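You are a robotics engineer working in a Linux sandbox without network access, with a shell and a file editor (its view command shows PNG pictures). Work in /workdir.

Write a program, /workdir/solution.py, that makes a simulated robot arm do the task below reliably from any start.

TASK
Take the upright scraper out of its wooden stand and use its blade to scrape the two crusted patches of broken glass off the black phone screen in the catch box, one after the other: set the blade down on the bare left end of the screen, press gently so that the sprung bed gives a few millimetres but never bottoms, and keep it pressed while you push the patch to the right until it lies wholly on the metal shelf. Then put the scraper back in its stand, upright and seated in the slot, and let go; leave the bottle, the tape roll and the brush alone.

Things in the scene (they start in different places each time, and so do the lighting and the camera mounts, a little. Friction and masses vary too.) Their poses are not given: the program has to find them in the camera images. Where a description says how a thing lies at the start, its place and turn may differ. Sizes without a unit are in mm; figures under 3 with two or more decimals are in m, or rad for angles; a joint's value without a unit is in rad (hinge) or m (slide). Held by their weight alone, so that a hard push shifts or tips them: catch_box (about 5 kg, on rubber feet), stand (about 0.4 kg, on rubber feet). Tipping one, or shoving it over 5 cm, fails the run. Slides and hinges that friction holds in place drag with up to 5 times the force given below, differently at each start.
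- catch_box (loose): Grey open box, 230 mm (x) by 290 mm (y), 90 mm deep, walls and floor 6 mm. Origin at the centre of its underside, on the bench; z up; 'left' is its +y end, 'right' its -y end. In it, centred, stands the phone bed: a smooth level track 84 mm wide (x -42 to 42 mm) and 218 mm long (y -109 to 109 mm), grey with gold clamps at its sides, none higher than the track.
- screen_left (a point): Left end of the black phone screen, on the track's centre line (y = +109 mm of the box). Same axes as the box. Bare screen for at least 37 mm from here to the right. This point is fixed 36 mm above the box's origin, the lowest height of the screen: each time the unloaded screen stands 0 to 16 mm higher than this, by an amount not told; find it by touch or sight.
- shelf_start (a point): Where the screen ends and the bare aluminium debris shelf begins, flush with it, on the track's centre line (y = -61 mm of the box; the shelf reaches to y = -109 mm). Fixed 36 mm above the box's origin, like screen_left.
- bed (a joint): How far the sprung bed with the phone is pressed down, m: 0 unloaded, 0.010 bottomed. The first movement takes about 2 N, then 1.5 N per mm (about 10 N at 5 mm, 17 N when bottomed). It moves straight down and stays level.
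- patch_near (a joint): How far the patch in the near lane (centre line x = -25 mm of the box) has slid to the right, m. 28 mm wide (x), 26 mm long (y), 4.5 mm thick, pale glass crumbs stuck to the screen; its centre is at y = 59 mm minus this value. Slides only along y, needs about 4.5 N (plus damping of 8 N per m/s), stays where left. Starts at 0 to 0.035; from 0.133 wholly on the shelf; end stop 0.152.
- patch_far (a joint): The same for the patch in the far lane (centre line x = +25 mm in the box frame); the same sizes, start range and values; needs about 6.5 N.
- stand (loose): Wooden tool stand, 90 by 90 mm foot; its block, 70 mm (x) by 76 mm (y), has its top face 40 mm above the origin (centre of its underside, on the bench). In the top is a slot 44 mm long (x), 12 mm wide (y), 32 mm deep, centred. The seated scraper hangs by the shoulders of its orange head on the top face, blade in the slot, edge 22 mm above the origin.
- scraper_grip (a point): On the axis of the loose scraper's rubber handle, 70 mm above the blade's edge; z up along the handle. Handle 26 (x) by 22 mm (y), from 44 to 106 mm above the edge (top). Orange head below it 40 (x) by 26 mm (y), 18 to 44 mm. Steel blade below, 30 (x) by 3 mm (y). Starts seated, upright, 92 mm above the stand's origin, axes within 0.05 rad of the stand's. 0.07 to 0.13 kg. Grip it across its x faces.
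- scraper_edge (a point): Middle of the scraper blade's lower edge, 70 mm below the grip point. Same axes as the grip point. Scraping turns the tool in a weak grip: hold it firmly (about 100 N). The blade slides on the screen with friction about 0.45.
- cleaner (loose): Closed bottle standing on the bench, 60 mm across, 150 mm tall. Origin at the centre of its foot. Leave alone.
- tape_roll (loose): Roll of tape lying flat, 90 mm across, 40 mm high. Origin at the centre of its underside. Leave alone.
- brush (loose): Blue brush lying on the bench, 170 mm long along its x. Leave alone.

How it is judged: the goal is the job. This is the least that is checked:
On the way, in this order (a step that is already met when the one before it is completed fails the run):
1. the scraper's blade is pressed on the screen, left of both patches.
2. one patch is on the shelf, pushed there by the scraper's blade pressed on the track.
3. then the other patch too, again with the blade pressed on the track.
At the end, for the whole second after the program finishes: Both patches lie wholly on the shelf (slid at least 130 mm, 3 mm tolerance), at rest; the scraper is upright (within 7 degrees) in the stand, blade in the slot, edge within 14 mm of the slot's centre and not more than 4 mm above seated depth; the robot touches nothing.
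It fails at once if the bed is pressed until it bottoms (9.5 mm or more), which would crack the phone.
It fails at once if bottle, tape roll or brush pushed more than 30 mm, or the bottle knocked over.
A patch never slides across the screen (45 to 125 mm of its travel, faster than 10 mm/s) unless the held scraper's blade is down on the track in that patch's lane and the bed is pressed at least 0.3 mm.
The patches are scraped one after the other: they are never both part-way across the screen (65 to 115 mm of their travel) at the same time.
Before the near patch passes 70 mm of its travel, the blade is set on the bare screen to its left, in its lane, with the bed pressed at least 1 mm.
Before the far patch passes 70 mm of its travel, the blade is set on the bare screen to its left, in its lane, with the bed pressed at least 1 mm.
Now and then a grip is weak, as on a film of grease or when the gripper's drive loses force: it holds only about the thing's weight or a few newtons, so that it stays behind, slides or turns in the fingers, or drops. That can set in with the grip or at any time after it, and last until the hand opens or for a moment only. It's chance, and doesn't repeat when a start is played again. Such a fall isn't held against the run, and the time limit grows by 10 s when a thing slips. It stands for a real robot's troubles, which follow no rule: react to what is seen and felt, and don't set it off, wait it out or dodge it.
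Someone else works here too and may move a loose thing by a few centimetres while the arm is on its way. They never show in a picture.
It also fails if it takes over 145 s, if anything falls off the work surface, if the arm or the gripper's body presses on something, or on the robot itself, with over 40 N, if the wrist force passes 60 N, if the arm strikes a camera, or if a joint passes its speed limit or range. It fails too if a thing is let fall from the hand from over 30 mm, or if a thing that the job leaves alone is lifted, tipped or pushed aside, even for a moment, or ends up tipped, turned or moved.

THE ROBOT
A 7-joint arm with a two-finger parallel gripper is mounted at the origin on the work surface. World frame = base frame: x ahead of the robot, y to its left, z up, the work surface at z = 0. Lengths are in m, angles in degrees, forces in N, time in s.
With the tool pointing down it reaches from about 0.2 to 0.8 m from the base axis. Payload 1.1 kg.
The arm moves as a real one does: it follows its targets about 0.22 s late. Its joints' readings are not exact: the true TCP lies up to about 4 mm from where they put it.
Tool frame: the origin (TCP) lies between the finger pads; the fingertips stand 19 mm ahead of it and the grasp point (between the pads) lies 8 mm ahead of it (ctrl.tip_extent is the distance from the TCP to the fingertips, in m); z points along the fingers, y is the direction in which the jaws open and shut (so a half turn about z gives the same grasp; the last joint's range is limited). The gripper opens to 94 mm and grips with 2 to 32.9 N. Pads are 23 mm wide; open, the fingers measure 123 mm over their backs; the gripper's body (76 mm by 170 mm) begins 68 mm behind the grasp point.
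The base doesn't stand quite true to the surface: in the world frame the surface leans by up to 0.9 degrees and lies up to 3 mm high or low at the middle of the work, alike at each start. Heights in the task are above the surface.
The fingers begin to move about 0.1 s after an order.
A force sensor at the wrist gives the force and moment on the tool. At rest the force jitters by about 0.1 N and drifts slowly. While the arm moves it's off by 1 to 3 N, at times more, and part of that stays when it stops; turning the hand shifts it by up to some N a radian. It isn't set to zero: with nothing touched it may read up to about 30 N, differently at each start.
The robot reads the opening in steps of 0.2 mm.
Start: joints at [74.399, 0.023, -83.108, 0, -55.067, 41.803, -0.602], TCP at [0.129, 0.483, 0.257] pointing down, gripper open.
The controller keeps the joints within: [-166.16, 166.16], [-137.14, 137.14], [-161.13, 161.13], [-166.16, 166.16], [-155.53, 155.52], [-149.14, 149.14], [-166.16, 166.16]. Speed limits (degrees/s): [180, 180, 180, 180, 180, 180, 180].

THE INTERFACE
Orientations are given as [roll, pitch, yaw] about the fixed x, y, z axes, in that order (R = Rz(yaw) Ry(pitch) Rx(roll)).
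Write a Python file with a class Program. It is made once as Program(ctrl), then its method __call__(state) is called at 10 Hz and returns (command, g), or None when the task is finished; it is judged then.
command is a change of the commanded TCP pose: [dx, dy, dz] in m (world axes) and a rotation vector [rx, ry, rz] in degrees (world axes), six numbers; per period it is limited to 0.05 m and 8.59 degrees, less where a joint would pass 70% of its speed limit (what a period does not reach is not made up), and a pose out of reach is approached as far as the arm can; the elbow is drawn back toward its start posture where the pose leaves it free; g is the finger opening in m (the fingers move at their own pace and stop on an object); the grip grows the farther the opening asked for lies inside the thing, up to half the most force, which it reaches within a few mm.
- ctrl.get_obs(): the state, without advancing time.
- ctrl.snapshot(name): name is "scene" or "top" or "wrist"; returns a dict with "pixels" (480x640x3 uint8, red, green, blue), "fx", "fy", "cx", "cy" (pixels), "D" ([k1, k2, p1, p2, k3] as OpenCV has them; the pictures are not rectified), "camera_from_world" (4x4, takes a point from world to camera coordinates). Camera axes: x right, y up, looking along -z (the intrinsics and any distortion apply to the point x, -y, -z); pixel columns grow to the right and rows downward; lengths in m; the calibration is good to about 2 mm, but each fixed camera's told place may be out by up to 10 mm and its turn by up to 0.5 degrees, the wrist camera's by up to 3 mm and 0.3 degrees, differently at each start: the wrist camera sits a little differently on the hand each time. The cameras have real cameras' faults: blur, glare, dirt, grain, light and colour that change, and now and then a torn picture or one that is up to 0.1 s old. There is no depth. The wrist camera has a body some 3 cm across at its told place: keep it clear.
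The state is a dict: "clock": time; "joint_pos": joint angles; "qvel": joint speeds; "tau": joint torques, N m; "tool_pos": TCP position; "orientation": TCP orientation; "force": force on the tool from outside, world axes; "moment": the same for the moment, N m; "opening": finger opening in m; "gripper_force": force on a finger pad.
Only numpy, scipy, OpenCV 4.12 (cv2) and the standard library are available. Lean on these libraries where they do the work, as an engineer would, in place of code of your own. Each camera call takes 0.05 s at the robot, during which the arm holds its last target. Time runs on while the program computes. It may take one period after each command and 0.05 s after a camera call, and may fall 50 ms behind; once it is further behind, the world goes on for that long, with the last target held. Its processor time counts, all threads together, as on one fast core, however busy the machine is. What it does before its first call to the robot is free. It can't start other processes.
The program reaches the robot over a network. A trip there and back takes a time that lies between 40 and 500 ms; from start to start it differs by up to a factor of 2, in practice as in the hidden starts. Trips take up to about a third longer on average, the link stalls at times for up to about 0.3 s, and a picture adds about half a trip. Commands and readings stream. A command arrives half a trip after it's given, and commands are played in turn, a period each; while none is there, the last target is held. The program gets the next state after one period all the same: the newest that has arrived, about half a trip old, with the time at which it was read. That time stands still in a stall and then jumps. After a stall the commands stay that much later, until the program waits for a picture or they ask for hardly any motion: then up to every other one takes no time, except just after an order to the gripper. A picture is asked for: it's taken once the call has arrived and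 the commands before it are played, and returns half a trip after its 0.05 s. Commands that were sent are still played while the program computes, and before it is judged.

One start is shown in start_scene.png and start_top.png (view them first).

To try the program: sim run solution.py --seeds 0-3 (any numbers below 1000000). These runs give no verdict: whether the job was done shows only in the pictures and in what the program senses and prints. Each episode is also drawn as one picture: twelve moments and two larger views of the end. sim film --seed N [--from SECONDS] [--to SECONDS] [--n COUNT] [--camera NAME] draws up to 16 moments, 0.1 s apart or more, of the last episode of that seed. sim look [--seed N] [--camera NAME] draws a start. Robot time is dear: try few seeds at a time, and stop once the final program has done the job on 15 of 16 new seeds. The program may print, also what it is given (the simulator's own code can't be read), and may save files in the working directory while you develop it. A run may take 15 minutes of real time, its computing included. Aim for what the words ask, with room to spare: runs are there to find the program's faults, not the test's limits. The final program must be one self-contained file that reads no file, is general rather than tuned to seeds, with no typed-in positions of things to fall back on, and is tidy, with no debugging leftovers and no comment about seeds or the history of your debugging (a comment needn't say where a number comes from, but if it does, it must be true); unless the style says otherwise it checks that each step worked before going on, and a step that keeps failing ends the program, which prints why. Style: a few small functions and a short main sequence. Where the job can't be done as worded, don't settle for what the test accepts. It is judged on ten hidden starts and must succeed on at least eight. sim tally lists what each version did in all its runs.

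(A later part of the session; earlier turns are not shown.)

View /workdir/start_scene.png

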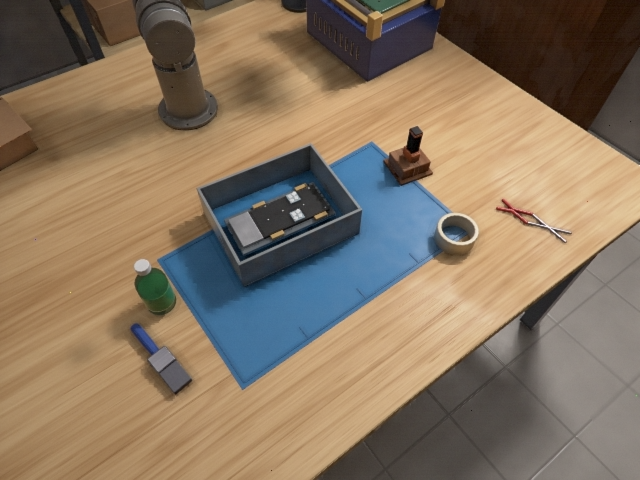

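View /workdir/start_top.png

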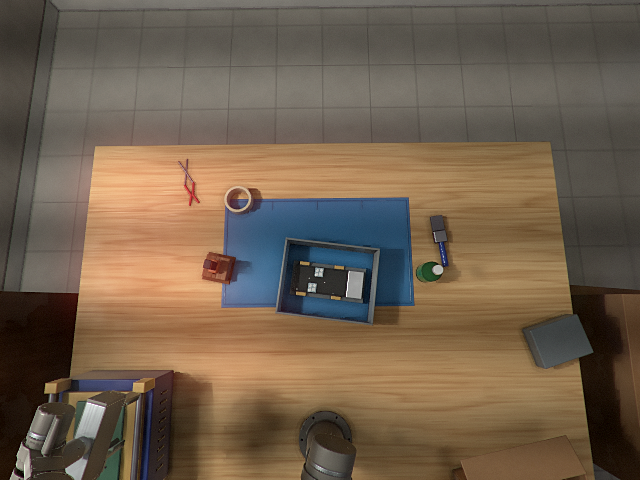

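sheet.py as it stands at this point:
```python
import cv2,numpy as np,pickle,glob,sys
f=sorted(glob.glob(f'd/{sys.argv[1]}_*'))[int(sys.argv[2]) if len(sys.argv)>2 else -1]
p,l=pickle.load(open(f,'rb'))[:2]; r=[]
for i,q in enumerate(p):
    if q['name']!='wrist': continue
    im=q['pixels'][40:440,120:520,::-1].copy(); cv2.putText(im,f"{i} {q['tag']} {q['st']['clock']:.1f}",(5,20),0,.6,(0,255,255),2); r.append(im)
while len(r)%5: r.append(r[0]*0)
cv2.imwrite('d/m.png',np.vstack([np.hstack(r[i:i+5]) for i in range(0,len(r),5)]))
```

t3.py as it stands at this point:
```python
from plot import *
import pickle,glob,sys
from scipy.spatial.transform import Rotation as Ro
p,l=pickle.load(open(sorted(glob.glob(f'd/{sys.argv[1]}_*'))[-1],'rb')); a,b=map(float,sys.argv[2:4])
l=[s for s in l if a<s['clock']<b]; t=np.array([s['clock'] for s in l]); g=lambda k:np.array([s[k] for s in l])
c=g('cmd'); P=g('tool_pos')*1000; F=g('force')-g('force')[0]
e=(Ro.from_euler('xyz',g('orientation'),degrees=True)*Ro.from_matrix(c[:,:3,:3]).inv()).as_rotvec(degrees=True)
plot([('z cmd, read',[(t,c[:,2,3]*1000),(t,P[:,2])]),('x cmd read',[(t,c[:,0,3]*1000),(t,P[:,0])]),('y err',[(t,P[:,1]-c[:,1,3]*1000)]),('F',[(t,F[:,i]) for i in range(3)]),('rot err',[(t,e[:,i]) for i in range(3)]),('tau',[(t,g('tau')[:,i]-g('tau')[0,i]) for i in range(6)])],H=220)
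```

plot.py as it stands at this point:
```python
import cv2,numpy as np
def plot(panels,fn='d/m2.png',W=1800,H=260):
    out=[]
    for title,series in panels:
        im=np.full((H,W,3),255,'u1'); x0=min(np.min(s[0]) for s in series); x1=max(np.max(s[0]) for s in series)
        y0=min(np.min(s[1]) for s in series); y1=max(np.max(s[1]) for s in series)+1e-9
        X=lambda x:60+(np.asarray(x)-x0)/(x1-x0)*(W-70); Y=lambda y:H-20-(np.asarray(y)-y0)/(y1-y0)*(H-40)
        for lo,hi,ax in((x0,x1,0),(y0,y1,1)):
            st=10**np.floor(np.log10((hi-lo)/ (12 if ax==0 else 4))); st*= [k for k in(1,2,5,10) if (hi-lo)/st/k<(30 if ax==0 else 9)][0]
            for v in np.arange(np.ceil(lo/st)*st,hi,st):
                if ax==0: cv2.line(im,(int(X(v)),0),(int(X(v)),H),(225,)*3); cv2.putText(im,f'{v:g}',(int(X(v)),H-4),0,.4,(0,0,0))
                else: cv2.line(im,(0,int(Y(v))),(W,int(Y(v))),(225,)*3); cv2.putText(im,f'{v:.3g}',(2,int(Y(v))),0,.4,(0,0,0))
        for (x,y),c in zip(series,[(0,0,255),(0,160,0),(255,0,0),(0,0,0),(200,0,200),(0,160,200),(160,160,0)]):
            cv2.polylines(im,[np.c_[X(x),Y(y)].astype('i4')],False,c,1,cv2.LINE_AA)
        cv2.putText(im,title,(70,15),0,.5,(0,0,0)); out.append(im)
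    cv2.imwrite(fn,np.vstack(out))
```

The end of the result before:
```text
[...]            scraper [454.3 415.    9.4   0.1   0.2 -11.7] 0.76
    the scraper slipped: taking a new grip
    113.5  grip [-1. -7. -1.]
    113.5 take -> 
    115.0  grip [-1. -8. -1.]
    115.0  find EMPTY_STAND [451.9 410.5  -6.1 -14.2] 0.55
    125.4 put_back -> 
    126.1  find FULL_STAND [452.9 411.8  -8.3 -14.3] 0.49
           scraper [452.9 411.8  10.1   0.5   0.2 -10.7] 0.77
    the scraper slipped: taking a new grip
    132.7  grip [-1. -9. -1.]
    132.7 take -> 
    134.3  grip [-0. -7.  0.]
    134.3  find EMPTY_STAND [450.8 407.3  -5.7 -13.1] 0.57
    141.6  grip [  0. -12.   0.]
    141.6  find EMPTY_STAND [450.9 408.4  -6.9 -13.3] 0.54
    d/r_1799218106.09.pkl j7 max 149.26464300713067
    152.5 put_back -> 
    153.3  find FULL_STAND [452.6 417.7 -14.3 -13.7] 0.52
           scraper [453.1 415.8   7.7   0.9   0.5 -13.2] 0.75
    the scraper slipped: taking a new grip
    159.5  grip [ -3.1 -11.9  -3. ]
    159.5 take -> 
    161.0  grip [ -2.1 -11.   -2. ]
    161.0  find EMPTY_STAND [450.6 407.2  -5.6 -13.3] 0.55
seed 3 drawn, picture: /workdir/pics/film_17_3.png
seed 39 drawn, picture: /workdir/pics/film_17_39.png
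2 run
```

```bash
cd /workdir; python3 sheet.py r 0; cp d/m.png d/m2.png; python3 sheet.py r 1
```

View /workdir/d/m2.png

View /workdir/d/m.png

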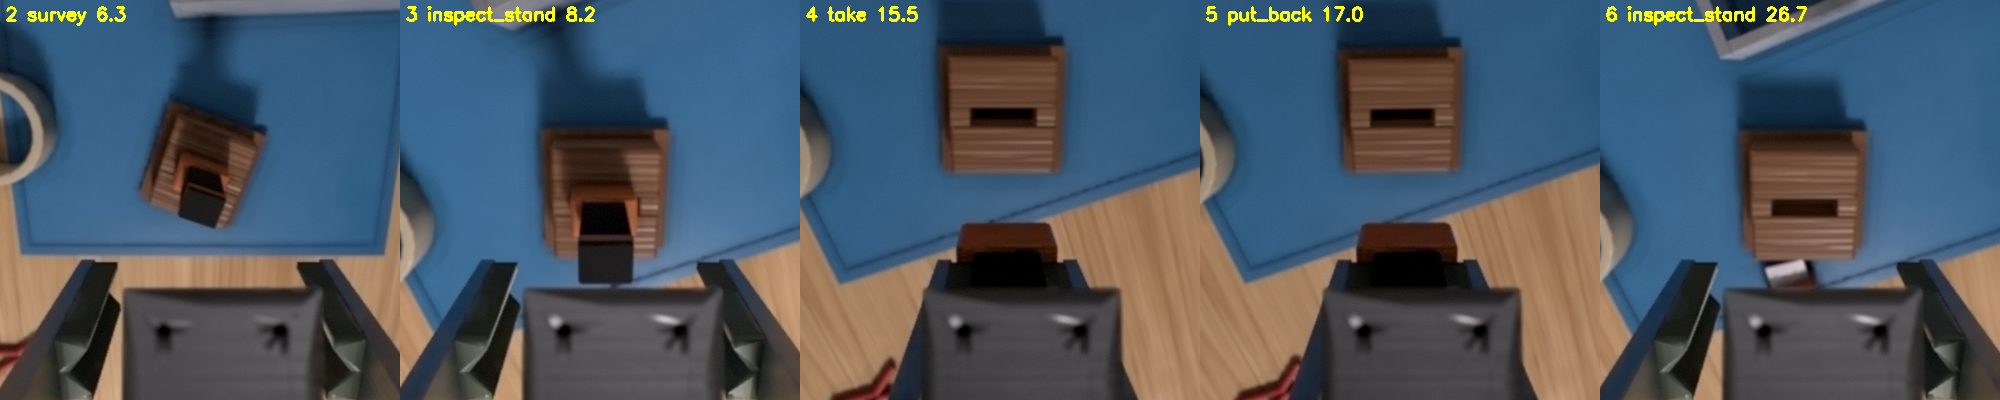

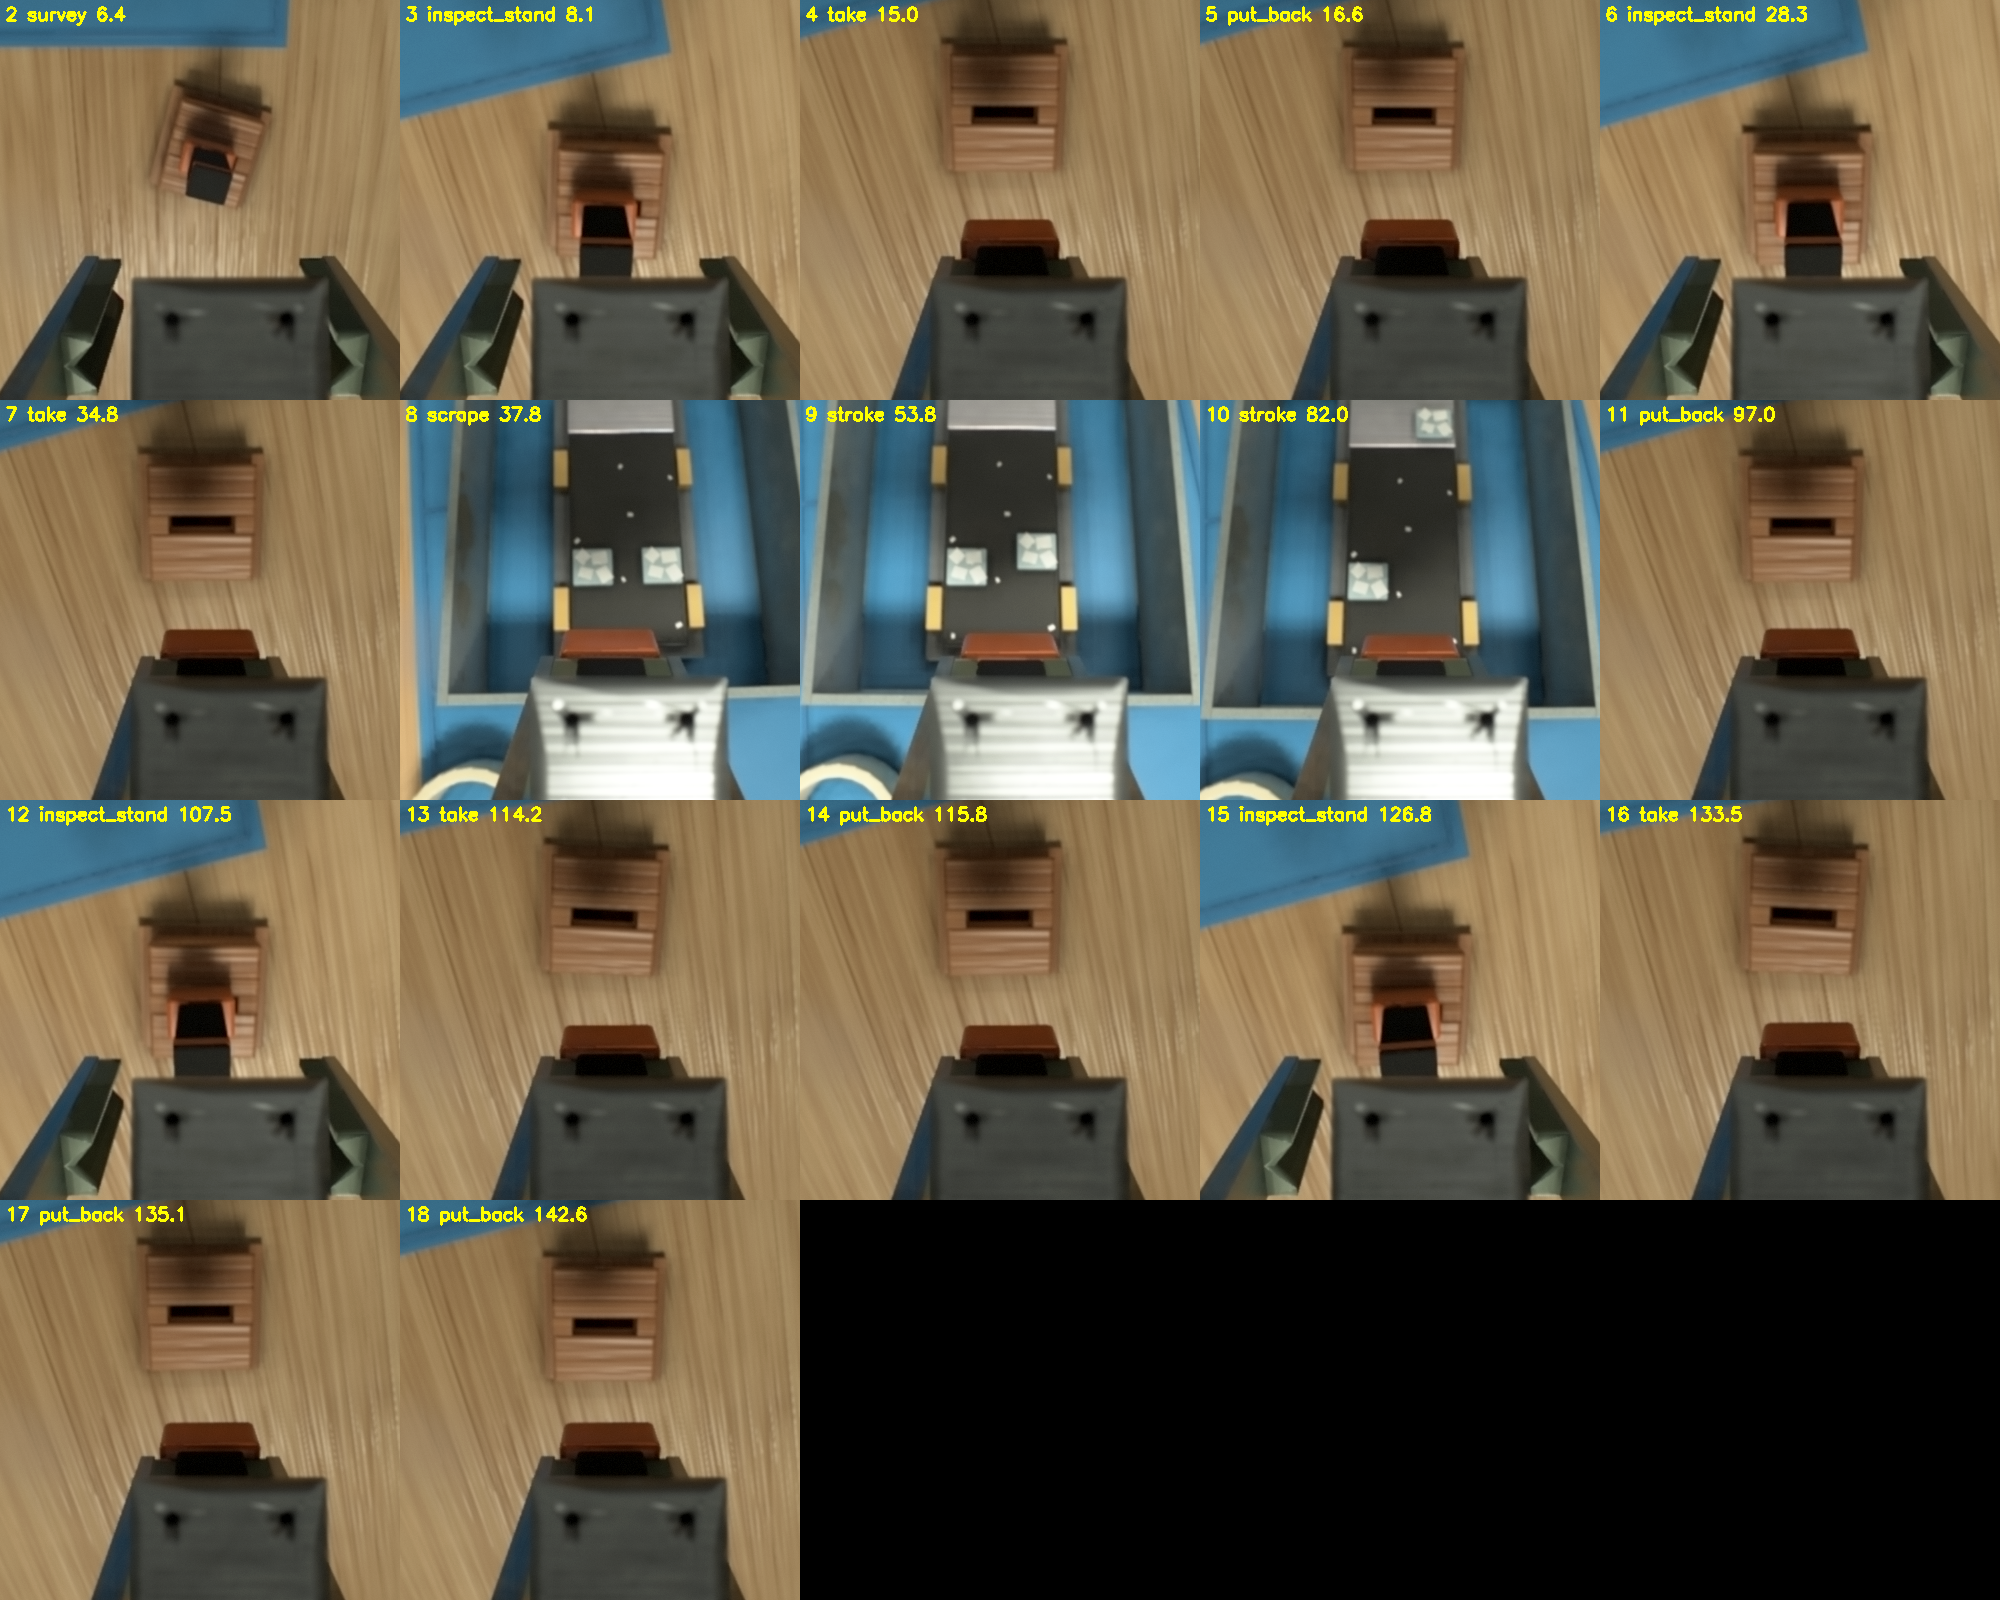

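```bash
cd /workdir; sim film --seed 3 --from 22.5 --to 26.2 --n 16 --camera wrist; python3 t3.py r 17 27 >/dev/null; python3 - <<'E'
import pickle,glob,numpy as np
from plot import *
p,l,S=pickle.load(open(sorted(glob.glob('d/r_*'))[1],'rb'))
P=[]
for t,E,F in S[:3]: P+=[('z',[(t,np.minimum(E[:,2],5))]),('F',[(t,F[:,i]) for i in range(3)])]
plot(P,H=220)
np.set_printoptions(precision=3,suppress=True)
p,l,S=pickle.load(open(sorted(glob.glob('d/r_*'))[0],'rb'))
for s in l:
    if 21.5<s['clock']<25.5: print(round(s['clock'],1),s['tool_pos'],s['cmd'][:3,3],s['force'].round(1),s['opening'],s['orientation'].round(1))
E
```

```text
picture: /workdir/pics/part_0_3.png
21.6 [0.572 0.235 0.114] [0.571 0.236 0.109] [ 0.5 -1.4 -0.9] 0.025929 [-180.     1.    70.8]
21.7 [0.572 0.235 0.113] [0.571 0.236 0.108] [ 0.7 -1.5 -0.8] 0.025929 [-180.     1.    70.8]
21.8 [0.572 0.235 0.113] [0.571 0.236 0.108] [ 0.7 -1.5 -0.8] 0.025929 [-180.     1.    70.8]
21.9 [0.572 0.235 0.112] [0.571 0.236 0.107] [ 0.7 -1.4 -1. ] 0.025929 [-180.     1.    70.8]
22.0 [0.572 0.235 0.111] [0.571 0.236 0.106] [ 0.7 -1.5 -0.9] 0.025929 [-180.     1.    70.8]
22.1 [0.572 0.235 0.111] [0.571 0.236 0.106] [ 0.9 -1.8 -1. ] 0.025929 [-180.     1.    70.8]
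22.2 [0.572 0.235 0.11 ] [0.571 0.236 0.105] [ 0.6 -1.7 -0.9] 0.025929 [-180.     1.    70.8]
22.3 [0.572 0.235 0.109] [0.571 0.236 0.104] [ 0.4 -1.6 -0.9] 0.025929 [-180.     1.    70.8]
22.4 [0.572 0.235 0.109] [0.571 0.236 0.104] [ 0.5 -1.5 -1. ] 0.025929 [-180.     1.    70.8]
22.5 [0.572 0.235 0.108] [0.571 0.236 0.103] [ 0.6 -1.6 -0.9] 0.025929 [-180.     1.    70.8]
22.6 [0.572 0.235 0.107] [0.571 0.236 0.102] [ 0.8 -1.7 -0.8] 0.025929 [-180.     1.    70.8]
22.7 [0.572 0.235 0.106] [0.571 0.236 0.101] [ 0.7 -1.6 -0.7] 0.025929 [-180.     1.    70.8]
22.8 [0.572 0.235 0.106] [0.571 0.236 0.101] [ 0.8 -1.4 -0.9] 0.025929 [-180.     1.    70.8]
22.9 [0.572 0.235 0.105] [0.571 0.236 0.1  ] [ 0.5 -1.6 -1. ] 0.025929 [-180.     1.    70.8]
23.0 [0.572 0.235 0.104] [0.571 0.236 0.099] [ 1.  -1.7 -1. ] 0.025929 [-180.     1.    70.8]
23.1 [0.572 0.235 0.104] [0.571 0.236 0.099] [ 0.5 -1.4 -1. ] 0.025929 [-180.     1.    70.8]
23.1 [0.572 0.235 0.103] [0.571 0.236 0.098] [ 0.7 -1.7 -0.8] 0.025929 [-180.     1.    70.8]
23.3 [0.572 0.235 0.103] [0.571 0.236 0.097] [ 0.4 -1.6  1.6] 0.025929 [-180.     1.    70.8]
23.4 [0.572 0.235 0.103] [0.571 0.236 0.097] [ 0.1 -1.8  3.5] 0.025929 [179.9   1.   70.8]
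23.5 [0.573 0.235 0.103] [0.572 0.235 0.1  ] [-0.6 -1.9  6.3] 0.025929 [179.9   0.9  70.8]
23.6 [0.573 0.235 0.103] [0.572 0.235 0.103] [-0.8 -1.9  8.1] 0.025929 [179.9   0.9  70.8]
23.7 [0.573 0.235 0.102] [0.572 0.235 0.103] [-1.3 -2.   9.8] 0.025929 [179.9   0.9  70.8]
23.7 [0.573 0.235 0.102] [0.572 0.235 0.103] [-1.7 -1.7 13.1] 0.025929 [179.8   0.9  70.8]
23.9 [0.573 0.235 0.102] [0.572 0.235 0.103] [-2.6 -1.9 16.2] 0.025929 [179.8   0.9  70.8]
24.0 [0.573 0.235 0.102] [0.572 0.235 0.103] [-3.2 -2.  17.6] 0.025929 [179.8   0.8  70.8]
24.1 [0.573 0.235 0.102] [0.572 0.235 0.103] [-2.5 -2.1 17.1] 0.025929 [179.8   0.8  70.8]
24.2 [0.573 0.235 0.102] [0.572 0.235 0.103] [-2.4 -2.  17.2] 0.025929 [179.8   0.8  70.8]
24.3 [0.574 0.235 0.102] [0.572 0.235 0.103] [ 0.4 -1.6  5.3] 0.035376000000000005 [179.8   0.8  70.8]
24.4 [0.574 0.234 0.102] [0.572 0.235 0.105] [ 0.4 -1.5 -0.1] 0.057888 [179.7   0.8  70.7]
24.5 [0.574 0.234 0.102] [0.572 0.235 0.111] [ 0.5 -1.5 -0.2] 0.066933 [179.7   0.8  70.7]
24.6 [0.574 0.234 0.102] [0.572 0.235 0.12 ] [ 0.7 -1.5  0.3] 0.069747 [179.7   0.8  70.7]
24.7 [0.573 0.234 0.102] [0.572 0.235 0.131] [ 0.9 -1.9  0.3] 0.069948 [179.8   0.9  70.7]
24.8 [0.573 0.234 0.102] [0.572 0.235 0.143] [ 0.7 -1.6  0.1] 0.069948 [179.9   1.   70.7]
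24.9 [0.573 0.233 0.102] [0.572 0.235 0.154] [ 0.6 -1.5  0.1] 0.069948 [179.9   1.   70.7]
25.0 [0.572 0.233 0.102] [0.572 0.235 0.165] [ 0.7 -1.2  0.2] 0.069948 [-180.     1.1   70.7]
25.1 [0.571 0.233 0.102] [0.572 0.235 0.174] [ 0.8 -1.3 -0.2] 0.069948 [-179.8    1.3   70.7]
25.2 [0.569 0.232 0.104] [0.572 0.235 0.18 ] [ 0.4 -1.3 -0.3] 0.069948 [-179.4    1.6   70.7]
25.3 [0.57  0.232 0.111] [0.572 0.235 0.183] [ 1.6 -1.4 -0.4] 0.069948 [-179.5    1.5   70.7]
25.4 [0.571 0.233 0.123] [0.571 0.233 0.179] [ 1.5 -1.4  0.3] 0.069948 [-179.8    1.3   70.7]
25.5 [0.572 0.233 0.136] [0.57  0.231 0.175] [ 1.  -1.7  0.6] 0.069948 [-180.     1.1   70.6]
Traceback (most recent call last):
  File "/workdir/t3.py", line 4, in <module>
    p,l=pickle.load(open(sorted(glob.glob(f'd/{sys.argv[1]}_*'))[-1],'rb')); a,b=map(float,sys.argv[2:4])
    ^^^
ValueError: too many values to unpack (expected 2)
```

View /workdir/d/m2.png

```bash
cd /workdir; python3 - <<'E'
import pickle,glob,numpy as np
p,l,S=pickle.load(open(sorted(glob.glob('d/r_*'))[1],'rb'))
import itertools
for k,g in itertools.groupby(l,lambda s:s['tag']):
    g=list(g); z=np.array([s['tool_pos'][2] for s in g]); print(k,round(g[0]['clock'],1),round(z.min()*1000,1),max(s['force'][2] for s in g).round(1), round(min([s['gripper_force'] for s in g[10:]]+[99]),1))
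E
```

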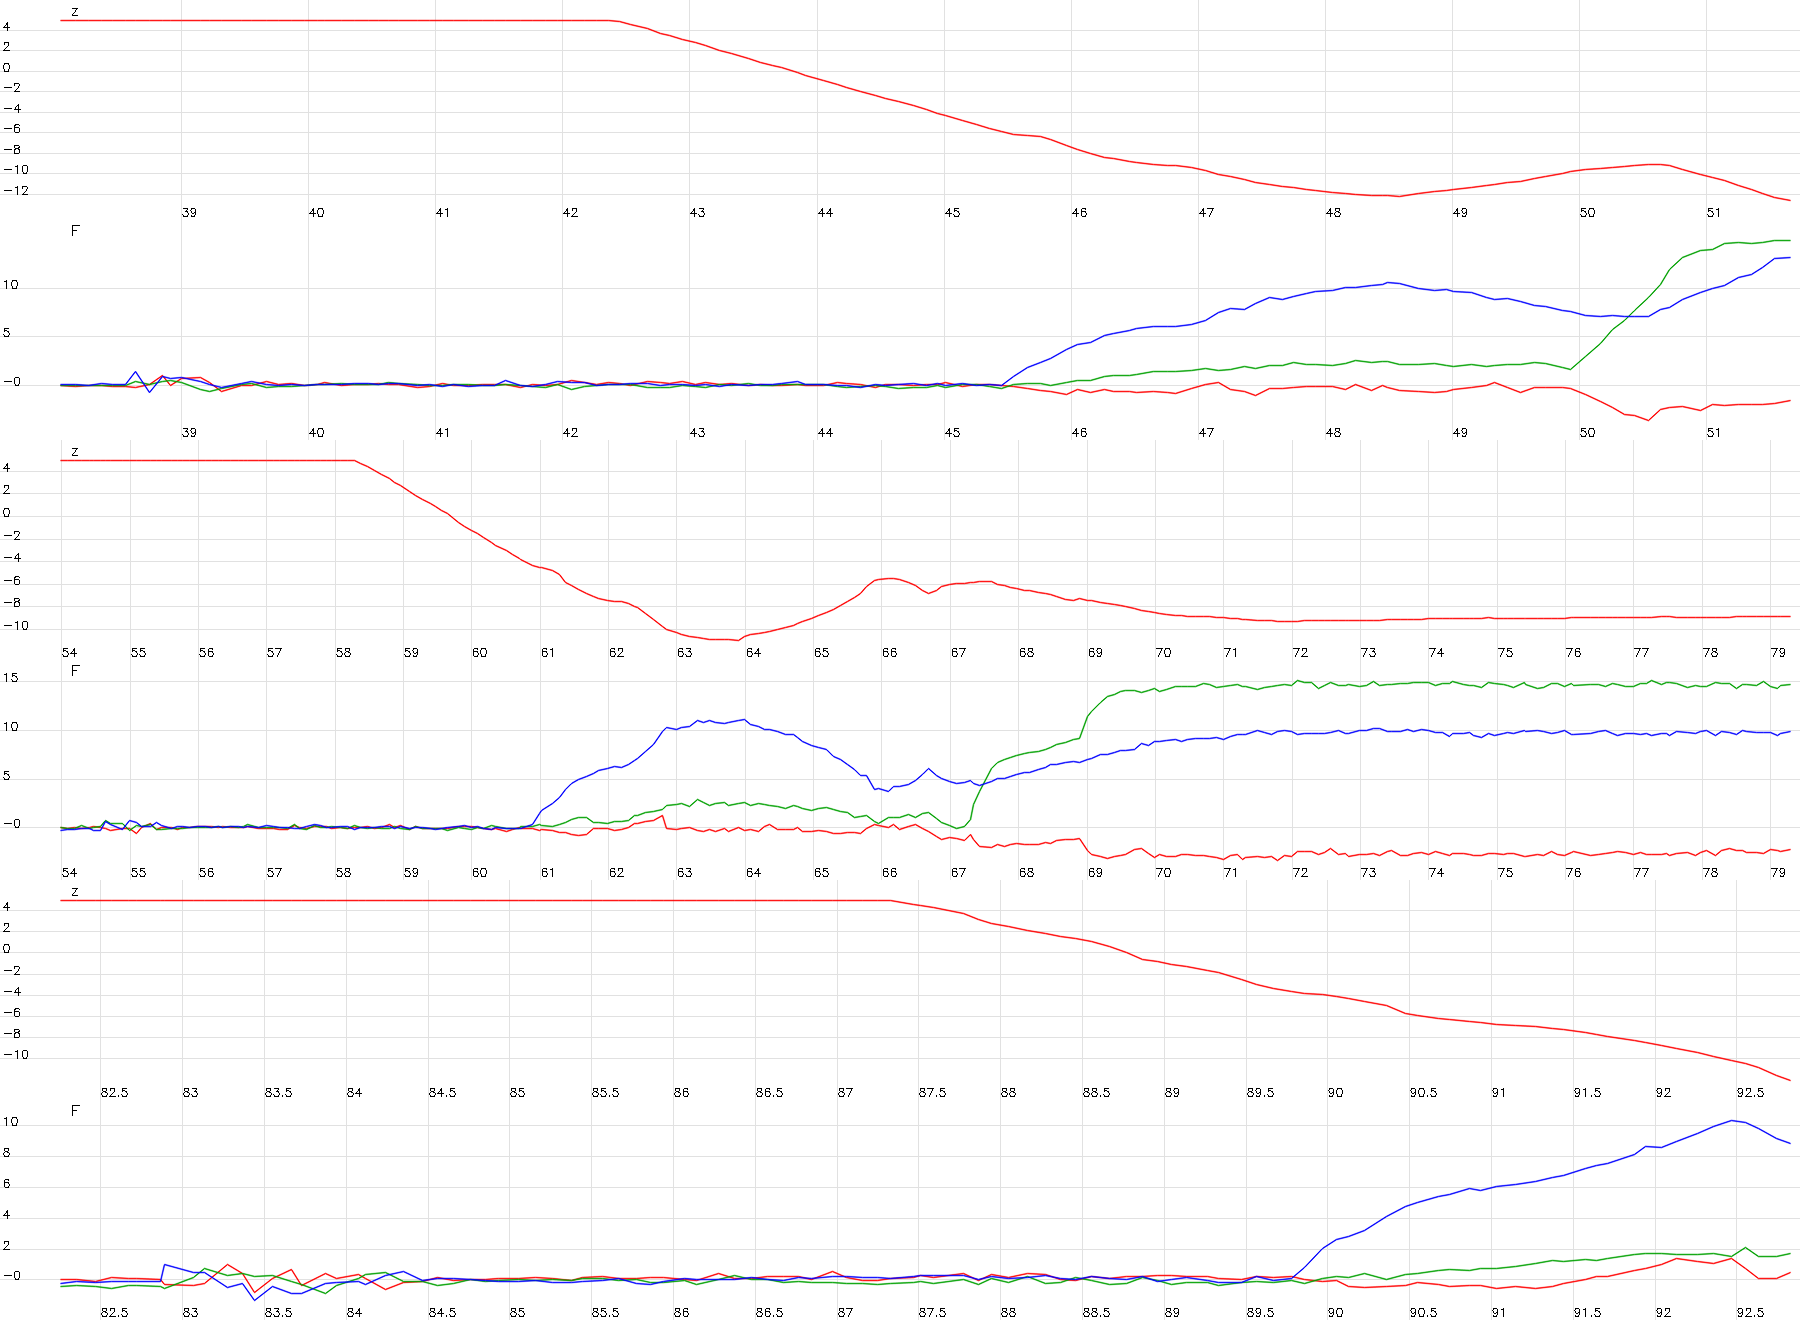

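```text
 0.0 256.7 -2.1 99
survey 1.6 251.7 -0.9 0.0
inspect_stand 6.7 201.9 -0.8 99
take 8.5 82.9 17.3 0.0
put_back 15.2 84.4 13.2 0.0
inspect_stand 27.0 113.6 -1.3 99
take 28.5 82.9 13.9 0.0
scrape 35.1 180.1 -2.1 16.4
stroke 38.0 83.1 10.7 16.4
put_back 94.3 82.3 16.3 0.0
inspect_stand 106.2 110.7 -1.4 99
take 107.8 82.9 14.6 0.0
put_back 114.4 82.3 13.9 0.0
inspect_stand 125.5 102.2 -1.9 99
take 127.0 82.9 13.9 0.0
put_back 133.7 100.4 14.0 23.4
```

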